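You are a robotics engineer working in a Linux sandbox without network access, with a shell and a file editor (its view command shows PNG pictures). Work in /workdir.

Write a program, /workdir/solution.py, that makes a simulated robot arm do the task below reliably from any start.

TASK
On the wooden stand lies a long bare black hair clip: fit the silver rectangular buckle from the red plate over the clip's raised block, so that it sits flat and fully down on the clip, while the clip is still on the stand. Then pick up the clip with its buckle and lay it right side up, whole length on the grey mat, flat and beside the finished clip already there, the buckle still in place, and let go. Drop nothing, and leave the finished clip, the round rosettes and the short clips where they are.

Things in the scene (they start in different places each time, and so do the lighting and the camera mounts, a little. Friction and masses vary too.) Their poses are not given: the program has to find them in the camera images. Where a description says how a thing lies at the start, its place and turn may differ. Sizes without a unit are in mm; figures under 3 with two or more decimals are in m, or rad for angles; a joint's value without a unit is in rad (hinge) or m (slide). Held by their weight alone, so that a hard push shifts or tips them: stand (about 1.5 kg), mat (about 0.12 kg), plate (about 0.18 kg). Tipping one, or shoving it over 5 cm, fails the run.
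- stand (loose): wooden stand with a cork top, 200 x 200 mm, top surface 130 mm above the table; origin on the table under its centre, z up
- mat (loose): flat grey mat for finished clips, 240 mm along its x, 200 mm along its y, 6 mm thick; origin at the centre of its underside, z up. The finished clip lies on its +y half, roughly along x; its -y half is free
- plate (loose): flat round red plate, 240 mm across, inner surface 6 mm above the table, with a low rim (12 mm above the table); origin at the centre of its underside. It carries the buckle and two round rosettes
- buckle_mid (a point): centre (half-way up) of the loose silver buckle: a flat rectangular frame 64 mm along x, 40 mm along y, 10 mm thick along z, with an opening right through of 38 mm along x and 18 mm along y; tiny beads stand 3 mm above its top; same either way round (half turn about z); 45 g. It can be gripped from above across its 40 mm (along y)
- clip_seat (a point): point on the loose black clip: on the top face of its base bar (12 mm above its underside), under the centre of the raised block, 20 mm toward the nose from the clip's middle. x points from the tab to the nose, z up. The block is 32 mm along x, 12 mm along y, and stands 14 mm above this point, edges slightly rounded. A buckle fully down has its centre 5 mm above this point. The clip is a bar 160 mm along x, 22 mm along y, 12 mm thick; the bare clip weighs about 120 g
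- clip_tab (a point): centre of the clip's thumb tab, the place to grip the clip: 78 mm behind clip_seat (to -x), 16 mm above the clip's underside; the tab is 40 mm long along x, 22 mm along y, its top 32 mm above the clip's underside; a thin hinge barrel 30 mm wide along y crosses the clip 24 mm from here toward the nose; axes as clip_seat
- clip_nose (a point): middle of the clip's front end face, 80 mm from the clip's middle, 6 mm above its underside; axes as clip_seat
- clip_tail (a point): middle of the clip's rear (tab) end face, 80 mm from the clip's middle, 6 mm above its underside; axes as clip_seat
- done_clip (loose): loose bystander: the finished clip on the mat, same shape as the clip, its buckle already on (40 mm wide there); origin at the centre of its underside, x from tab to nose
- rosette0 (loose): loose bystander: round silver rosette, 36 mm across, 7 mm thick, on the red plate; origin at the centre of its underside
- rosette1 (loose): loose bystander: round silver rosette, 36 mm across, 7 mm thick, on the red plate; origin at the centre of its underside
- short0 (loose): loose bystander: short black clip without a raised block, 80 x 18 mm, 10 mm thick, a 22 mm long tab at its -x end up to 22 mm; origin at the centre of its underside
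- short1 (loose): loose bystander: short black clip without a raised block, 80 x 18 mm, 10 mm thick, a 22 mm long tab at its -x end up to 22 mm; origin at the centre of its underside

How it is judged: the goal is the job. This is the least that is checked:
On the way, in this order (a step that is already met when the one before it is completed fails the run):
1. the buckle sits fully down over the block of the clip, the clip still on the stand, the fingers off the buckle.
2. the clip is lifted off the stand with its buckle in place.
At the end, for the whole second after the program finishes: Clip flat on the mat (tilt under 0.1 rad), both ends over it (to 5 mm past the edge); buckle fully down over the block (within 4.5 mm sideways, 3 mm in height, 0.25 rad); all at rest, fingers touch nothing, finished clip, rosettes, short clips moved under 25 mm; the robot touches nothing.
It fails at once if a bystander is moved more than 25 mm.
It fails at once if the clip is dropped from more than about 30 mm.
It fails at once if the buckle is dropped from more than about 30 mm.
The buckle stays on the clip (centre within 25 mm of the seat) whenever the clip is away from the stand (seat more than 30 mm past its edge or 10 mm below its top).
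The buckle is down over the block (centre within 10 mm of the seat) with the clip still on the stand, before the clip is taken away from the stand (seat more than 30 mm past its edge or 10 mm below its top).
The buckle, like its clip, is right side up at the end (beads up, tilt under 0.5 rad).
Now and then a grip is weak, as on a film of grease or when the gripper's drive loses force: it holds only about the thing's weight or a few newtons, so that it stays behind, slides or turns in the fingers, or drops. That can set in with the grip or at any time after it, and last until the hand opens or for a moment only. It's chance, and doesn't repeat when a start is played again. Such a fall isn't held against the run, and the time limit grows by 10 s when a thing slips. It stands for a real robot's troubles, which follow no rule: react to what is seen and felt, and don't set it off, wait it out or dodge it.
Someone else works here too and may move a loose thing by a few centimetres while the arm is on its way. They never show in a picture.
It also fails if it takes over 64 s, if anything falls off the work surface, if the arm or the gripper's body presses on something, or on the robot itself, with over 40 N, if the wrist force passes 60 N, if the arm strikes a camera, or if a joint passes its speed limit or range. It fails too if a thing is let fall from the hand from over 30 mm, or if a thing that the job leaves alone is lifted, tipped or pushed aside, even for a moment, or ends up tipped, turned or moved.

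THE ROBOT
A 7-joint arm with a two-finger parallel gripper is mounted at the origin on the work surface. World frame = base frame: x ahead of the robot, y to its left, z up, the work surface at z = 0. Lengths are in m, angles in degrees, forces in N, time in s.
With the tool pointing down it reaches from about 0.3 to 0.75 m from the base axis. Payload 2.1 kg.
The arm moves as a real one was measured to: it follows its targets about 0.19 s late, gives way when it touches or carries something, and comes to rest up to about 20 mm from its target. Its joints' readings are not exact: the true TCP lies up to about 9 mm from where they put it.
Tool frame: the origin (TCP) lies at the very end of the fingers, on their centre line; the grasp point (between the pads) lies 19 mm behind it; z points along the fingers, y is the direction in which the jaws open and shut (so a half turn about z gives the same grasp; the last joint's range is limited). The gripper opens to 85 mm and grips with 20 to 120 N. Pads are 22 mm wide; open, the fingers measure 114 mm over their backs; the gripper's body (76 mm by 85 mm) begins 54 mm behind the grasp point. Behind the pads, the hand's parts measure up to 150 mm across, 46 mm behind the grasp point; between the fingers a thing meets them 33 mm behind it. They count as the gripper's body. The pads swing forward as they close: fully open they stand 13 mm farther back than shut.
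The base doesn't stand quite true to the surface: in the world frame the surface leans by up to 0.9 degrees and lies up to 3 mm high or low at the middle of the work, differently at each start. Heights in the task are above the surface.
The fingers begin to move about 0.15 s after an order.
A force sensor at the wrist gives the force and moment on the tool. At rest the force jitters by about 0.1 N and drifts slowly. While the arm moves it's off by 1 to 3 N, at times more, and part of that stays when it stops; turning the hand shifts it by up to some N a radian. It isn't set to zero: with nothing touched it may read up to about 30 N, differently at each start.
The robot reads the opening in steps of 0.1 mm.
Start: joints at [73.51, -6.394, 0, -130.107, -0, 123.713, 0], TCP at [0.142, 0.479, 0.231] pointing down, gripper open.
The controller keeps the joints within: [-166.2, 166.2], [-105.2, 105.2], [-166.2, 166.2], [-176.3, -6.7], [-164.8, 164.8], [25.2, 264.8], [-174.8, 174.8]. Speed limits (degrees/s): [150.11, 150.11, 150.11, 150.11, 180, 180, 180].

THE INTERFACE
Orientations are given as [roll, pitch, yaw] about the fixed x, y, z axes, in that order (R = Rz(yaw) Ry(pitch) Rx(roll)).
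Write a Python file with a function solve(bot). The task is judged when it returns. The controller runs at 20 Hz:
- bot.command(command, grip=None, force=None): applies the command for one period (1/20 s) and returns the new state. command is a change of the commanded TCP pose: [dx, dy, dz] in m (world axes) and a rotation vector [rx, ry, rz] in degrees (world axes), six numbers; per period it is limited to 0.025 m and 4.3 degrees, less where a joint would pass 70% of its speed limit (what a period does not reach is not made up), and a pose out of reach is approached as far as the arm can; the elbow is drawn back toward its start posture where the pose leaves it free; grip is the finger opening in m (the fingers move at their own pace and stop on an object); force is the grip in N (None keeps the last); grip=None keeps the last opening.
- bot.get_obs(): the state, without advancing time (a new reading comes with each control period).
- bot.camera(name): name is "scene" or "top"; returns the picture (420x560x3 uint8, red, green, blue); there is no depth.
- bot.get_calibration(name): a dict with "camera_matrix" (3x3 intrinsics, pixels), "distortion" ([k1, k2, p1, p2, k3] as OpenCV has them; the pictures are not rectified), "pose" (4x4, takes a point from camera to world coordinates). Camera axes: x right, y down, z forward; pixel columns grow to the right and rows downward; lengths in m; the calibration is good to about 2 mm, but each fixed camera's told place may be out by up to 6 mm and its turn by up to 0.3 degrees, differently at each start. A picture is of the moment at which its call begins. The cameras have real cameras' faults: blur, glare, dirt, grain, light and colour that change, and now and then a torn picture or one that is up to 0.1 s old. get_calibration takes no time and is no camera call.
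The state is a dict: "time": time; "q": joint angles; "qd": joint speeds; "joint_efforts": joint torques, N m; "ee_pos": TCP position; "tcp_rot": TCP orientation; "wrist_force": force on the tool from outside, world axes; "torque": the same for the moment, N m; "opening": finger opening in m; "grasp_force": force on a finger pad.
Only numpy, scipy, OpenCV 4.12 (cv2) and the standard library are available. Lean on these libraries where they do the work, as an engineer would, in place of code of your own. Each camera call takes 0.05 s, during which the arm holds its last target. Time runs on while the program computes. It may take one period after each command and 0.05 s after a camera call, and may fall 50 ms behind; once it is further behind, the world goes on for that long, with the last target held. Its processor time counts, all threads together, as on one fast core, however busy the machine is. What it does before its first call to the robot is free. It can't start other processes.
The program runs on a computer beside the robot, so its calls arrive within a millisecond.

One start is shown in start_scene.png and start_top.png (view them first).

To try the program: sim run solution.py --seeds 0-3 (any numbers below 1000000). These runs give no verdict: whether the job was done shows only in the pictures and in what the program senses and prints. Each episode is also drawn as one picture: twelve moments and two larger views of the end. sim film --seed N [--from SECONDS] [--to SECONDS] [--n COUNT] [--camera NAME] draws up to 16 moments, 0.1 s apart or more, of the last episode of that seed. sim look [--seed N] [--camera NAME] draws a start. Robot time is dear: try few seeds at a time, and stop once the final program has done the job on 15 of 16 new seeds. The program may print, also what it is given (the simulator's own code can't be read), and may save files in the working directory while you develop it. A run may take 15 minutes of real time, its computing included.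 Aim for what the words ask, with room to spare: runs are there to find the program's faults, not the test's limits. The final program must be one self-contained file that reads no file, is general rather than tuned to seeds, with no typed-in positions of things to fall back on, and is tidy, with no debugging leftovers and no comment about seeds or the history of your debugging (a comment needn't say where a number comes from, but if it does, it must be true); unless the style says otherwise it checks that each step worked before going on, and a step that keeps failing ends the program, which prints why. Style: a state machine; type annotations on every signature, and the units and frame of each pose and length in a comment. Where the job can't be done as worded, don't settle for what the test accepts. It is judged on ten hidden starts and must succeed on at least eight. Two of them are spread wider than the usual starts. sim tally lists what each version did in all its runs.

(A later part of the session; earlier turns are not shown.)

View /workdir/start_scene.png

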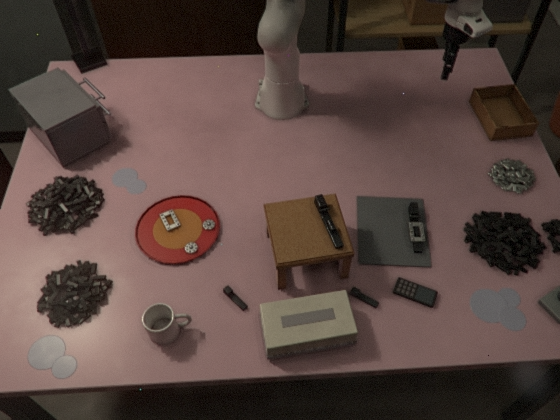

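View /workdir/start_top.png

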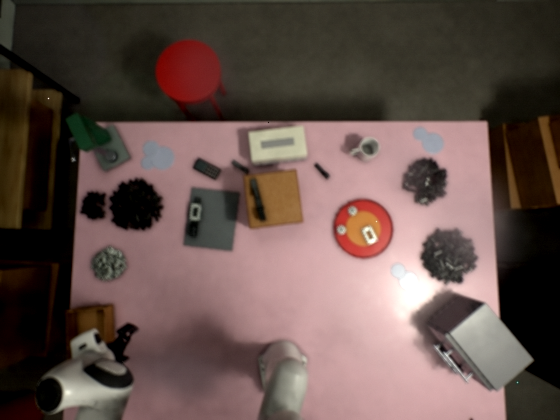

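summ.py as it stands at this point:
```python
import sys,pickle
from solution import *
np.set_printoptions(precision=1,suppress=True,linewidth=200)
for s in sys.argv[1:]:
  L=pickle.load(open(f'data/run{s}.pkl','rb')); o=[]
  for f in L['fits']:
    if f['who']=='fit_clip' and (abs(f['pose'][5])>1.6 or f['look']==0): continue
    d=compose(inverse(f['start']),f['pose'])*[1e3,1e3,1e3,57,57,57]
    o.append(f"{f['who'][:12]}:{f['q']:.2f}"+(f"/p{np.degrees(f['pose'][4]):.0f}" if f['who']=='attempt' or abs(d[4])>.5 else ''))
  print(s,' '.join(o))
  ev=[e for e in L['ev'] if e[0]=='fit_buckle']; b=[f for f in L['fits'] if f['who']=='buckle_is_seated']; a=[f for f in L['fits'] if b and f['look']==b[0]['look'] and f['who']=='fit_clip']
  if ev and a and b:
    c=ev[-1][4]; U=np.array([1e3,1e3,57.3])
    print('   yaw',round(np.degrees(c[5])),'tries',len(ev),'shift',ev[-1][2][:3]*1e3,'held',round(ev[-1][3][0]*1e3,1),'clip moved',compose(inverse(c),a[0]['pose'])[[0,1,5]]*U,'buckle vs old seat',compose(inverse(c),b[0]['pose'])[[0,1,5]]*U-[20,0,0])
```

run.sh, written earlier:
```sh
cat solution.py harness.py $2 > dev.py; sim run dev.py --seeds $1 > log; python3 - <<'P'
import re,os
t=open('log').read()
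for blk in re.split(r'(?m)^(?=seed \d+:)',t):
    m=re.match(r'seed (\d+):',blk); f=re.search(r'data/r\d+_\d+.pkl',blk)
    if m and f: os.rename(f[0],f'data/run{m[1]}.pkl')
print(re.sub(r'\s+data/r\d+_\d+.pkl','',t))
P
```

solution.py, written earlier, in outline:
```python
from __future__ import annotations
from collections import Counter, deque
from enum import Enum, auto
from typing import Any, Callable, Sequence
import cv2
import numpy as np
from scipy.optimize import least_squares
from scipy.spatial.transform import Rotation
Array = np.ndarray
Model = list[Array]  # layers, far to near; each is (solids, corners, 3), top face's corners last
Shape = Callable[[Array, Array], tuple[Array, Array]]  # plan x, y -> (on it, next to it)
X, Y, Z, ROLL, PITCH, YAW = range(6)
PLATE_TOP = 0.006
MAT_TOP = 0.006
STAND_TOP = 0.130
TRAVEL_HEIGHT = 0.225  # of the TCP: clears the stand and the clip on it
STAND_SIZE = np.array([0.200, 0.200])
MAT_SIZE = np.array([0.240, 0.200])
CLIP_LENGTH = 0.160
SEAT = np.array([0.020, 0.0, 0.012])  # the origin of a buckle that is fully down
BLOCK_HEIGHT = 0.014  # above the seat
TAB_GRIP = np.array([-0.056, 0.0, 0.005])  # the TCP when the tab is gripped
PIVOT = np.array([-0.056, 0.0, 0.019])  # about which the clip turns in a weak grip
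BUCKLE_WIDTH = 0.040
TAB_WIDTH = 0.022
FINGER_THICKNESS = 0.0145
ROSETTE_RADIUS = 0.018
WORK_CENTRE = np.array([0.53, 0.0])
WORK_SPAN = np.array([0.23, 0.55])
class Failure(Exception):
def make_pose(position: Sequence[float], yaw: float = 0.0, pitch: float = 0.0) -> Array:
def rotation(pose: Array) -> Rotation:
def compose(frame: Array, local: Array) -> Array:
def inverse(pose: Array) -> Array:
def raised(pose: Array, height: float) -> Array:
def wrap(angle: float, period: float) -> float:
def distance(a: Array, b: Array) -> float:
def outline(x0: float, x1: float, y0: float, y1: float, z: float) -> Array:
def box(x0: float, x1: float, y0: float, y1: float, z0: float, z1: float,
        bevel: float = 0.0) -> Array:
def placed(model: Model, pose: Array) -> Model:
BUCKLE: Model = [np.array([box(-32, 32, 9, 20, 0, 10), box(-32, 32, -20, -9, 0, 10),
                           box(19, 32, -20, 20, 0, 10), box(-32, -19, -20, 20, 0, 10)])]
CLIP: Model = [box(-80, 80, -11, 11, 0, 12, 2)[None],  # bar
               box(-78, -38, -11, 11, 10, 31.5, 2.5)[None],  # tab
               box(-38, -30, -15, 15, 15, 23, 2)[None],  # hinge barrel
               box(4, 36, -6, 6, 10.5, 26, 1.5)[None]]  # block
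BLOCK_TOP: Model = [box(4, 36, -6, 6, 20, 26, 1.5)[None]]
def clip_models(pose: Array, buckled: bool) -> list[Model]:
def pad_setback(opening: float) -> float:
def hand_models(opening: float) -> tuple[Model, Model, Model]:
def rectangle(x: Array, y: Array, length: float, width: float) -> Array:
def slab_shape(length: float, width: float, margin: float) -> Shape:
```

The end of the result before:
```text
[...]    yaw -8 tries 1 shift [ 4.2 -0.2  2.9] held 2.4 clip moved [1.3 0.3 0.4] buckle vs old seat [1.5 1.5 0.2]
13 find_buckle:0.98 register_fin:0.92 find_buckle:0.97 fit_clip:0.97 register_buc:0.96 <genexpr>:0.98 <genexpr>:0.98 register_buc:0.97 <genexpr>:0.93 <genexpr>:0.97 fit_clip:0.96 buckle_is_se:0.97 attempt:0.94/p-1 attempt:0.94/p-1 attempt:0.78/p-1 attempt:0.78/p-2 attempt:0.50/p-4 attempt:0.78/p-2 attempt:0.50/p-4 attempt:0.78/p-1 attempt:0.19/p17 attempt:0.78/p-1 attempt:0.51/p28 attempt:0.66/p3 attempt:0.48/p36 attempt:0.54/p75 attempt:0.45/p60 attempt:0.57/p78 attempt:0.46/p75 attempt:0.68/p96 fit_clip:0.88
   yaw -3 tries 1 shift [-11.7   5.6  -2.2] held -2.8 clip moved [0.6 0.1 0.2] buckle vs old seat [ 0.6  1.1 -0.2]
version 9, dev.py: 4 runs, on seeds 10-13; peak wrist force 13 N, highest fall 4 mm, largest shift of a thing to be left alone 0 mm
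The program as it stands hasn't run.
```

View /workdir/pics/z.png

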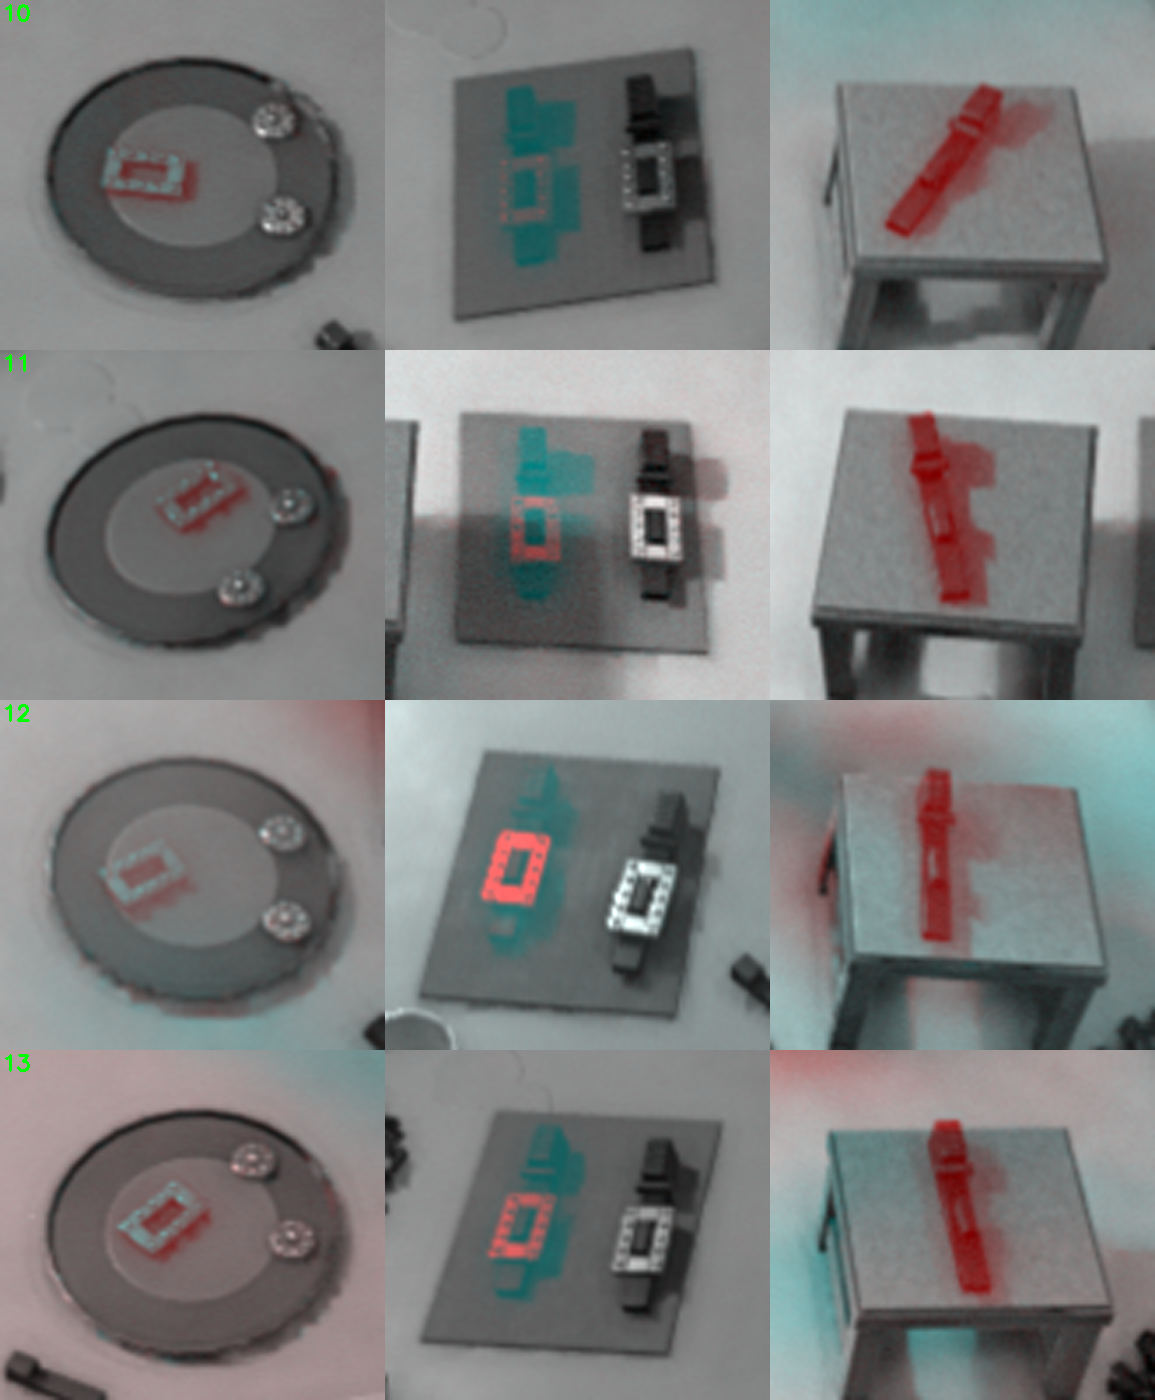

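```bash
cd /workdir && python3 - <<'E'
import pickle
from solution import *
for s in range(14):
    L=pickle.load(open(f'data/run{s}.pkl','rb')); ev={e[0]:e for e in L['ev'][::-1]}
    if 'touch_block' in ev: print(s,np.round((ev['touch_block'][4]-ev['pick_buckle'][4])[[0,1,5]]*[1e3,1e3,57],1),end=' | ')
E
cat > f1.py <<'E'

# fault: buckle stays behind at first lift; clip stays behind at first lift
_vc=Job.view_clip; _n=Counter()
def vc(self):
    _n['v']+=1
    if _n['v']==1:
        self.arm.grip=0.0425; self.arm.hold(0.3)
        self.go(raised(self.aim,0.03)); self.arm.hold(.3); self.arm.grip=0.0
    return _vc(self)
Job.view_clip=vc
_gr=Job.grasp
def gr(self,w,f):
    r=_gr(self,w,f)
    if w==TAB_WIDTH:
        _n['g']+=1
        if _n['g']==1: self.arm.loosen(3.0); print('weak',self.arm.state['grasp_force'],self.arm.opening)
    return r
Job.grasp=gr
E
cat > f2.py <<'E'

# fault: stale buckle position, a wrong aim at first fit, and a brief weak grip while carrying the clip
_pb=Job.pick_buckle; _n=Counter()
def pb(self):
    _n['p']+=1
    if _n['p']==1: self.buckle=self.buckle+make_pose((0.02,0.025,0),0.2)
    return _pb(self)
Job.pick_buckle=pb
_cc=Job.carry_clip
def cc(self):
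    _n['c']+=1
    if _n['c']==1:
        self.go(raised(self.aim,0.06)); self.arm.grip=self.arm.opening
        for i in range(40):
            if self.arm.state['grasp_force']<14: break
            self.arm.grip+=0.0002 if self.arm.state['grasp_force']>45 else 0.00005; self.arm.hold(.1)
        self.arm.hold(.1); print('weak',self.arm.state['grasp_force']); self.arm.set_grip(0,100)
    return _cc(self)
Job.carry_clip=cc
E
bash run.sh 14 f1.py; bash run.sh 15 f2.py; python3 summ.py 14 15
```

```text
0 [-0.1 -0.2  0.1] | 1 [-0.  0.  0.] | 2 [-0.3 -0.3 -0.1] | 3 [-0.1 -0.1 -0.1] | 4 [-0.1 -0.  -0.1] | 5 [0.2 0.  0.1] | 6 [-0.1  0.  -0.1] | 7 [ 0.3 -0.   0. ] | 8 [-0.1  0.   0. ] | 9 [-0.1  0.  -0. ] | 10 [-0.1  0.1 -0. ] | 11 [ 0.  0. -0.] | 12 [-0.  0. -0.] | 13 [-0.1  0.  -0. ] | seed 14: ran (67.26 s, 3.66 s of it while the program computed)
  peaks (forces smoothed over 0.04 s; joint_speed as a share of its limit): {'wrist_N': 6.85, 'joint_speed': 0.45}
  printed:
    9.1 s: the buckle slipped out
    weak 4.286701929668197 0.02204
    35.3 s: the clip has turned in the fingers
    56.9 s: the clip has turned in the fingers
    Done: the clip lies on the mat with its buckle on.
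    survey@0.0 pick_buckle@0.1 view_clip@8.9 reassess@9.1 pick_buckle@11.9 view_clip@17.6 touch_block@20.1 fit_buckle@23.8 approach_tab@27.1 pick_clip@28.5 carry_clip@32.4 lay_clip@35.3 reassess@45.6 approach_tab@47.8 pick_clip@50.8 carry_clip@53.9 lay_clip@56.9 reassess@63.5
seed 14 drawn, picture: /workdir/pics/film_34_14.png
1 run

seed 15: ran (40.65 s, 2.5 s of it while the program computed)
  peaks (forces smoothed over 0.04 s; joint_speed as a share of its limit): {'wrist_N': 7.11, 'joint_speed': 0.46}
  printed:
    4.4 s: the buckle is no longer where it was
    weak 11.888973377645016
    Done: the clip lies on the mat with its buckle on.
    survey@0.0 pick_buckle@0.1 reassess@4.4 pick_buckle@6.8 view_clip@12.8 touch_block@15.0 fit_buckle@18.9 approach_tab@23.0 pick_clip@24.4 carry_clip@29.7 lay_clip@31.4 reassess@36.8
seed 15 drawn, picture: /workdir/pics/film_35_15.png
1 run

14 find_buckle:0.97 register_fin:0.81 find_buckle:0.98 fit_clip:0.86 fit_clip:0.95 find_buckle:0.97 find_buckle:0.84 find_buckle:0.98 register_fin:0.78 find_buckle:0.97 fit_clip:0.95 register_buc:0.95 <genexpr>:0.96 <genexpr>:0.96 register_buc:0.93 <genexpr>:0.88 <genexpr>:0.92 fit_clip:0.95 buckle_is_se:0.92 attempt:0.80/p-4 attempt:0.94/p-4 attempt:0.19/p-7 attempt:0.59/p2 attempt:-4.22/p10 attempt:0.59/p3 attempt:-7.03/p21 attempt:0.55/p1 attempt:-4.52/p14 attempt:0.27/p23 attempt:-4.31/p54 attempt:0.29/p55 attempt:0.24/p78 attempt:0.61/p75 attempt:0.69/p89 attempt:0.67/p77 attempt:0.81/p91 attempt:0.81/p91 fit_clip:0.91 fit_clip:0.94 fit_clip:0.95 buckle_is_se:0.93 attempt:0.90/p-1 attempt:0.90/p-1 attempt:0.70/p3 attempt:0.72/p6 attempt:0.51/p8 attempt:0.72/p6 attempt:0.53/p9 attempt:0.72/p6 attempt:0.53/p10 attempt:0.72/p7 attempt:0.54/p11 attempt:0.75/p5 attempt:0.39/p58 attempt:0.48/p63 attempt:0.40/p72 attempt:0.41/p74 attempt:-0.02/p85 attempt:0.43/p96 fit_clip:0.84
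   yaw 20 tries 1 shift [ 2.2  9.8 -0.5] held 3.6 clip moved [-0.1  0.7  0.6] buckle vs old seat [-4.   0.6  0.1]
15 find_buckle:0.96 register_fin:0.92 find_buckle:0.69 fit_clip:-0.64 fit_clip:-0.30 fit_clip:0.97 find_buckle:0.96 find_buckle:0.91 find_buckle:0.96 register_fin:0.88 find_buckle:0.94 fit_clip:0.97 register_buc:0.97 <genexpr>:0.98 <genexpr>:0.97 register_buc:0.97 <genexpr>:0.94 <genexpr>:0.96 fit_clip:0.96 buckle_is_se:0.98 attempt:0.95/p-2 attempt:0.96/p-2 attempt:0.75/p-3 attempt:0.75/p-4 attempt:0.66/p5 attempt:0.75/p-4 attempt:0.64/p5 attempt:0.75/p-3 attempt:0.66/p5 attempt:0.75/p-3 attempt:0.67/p6 attempt:0.70/p10 attempt:0.27/p53 attempt:0.54/p37 attempt:0.35/p49 attempt:0.64/p39 attempt:0.21/p61 attempt:0.49/p99 fit_clip:0.83
   yaw -18 tries 1 shift [-0.9  9.9  2.7] held -4.0 clip moved [ 0.5 -0.3 -0.1] buckle vs old seat [-0.2 -0.4 -0.5]
```

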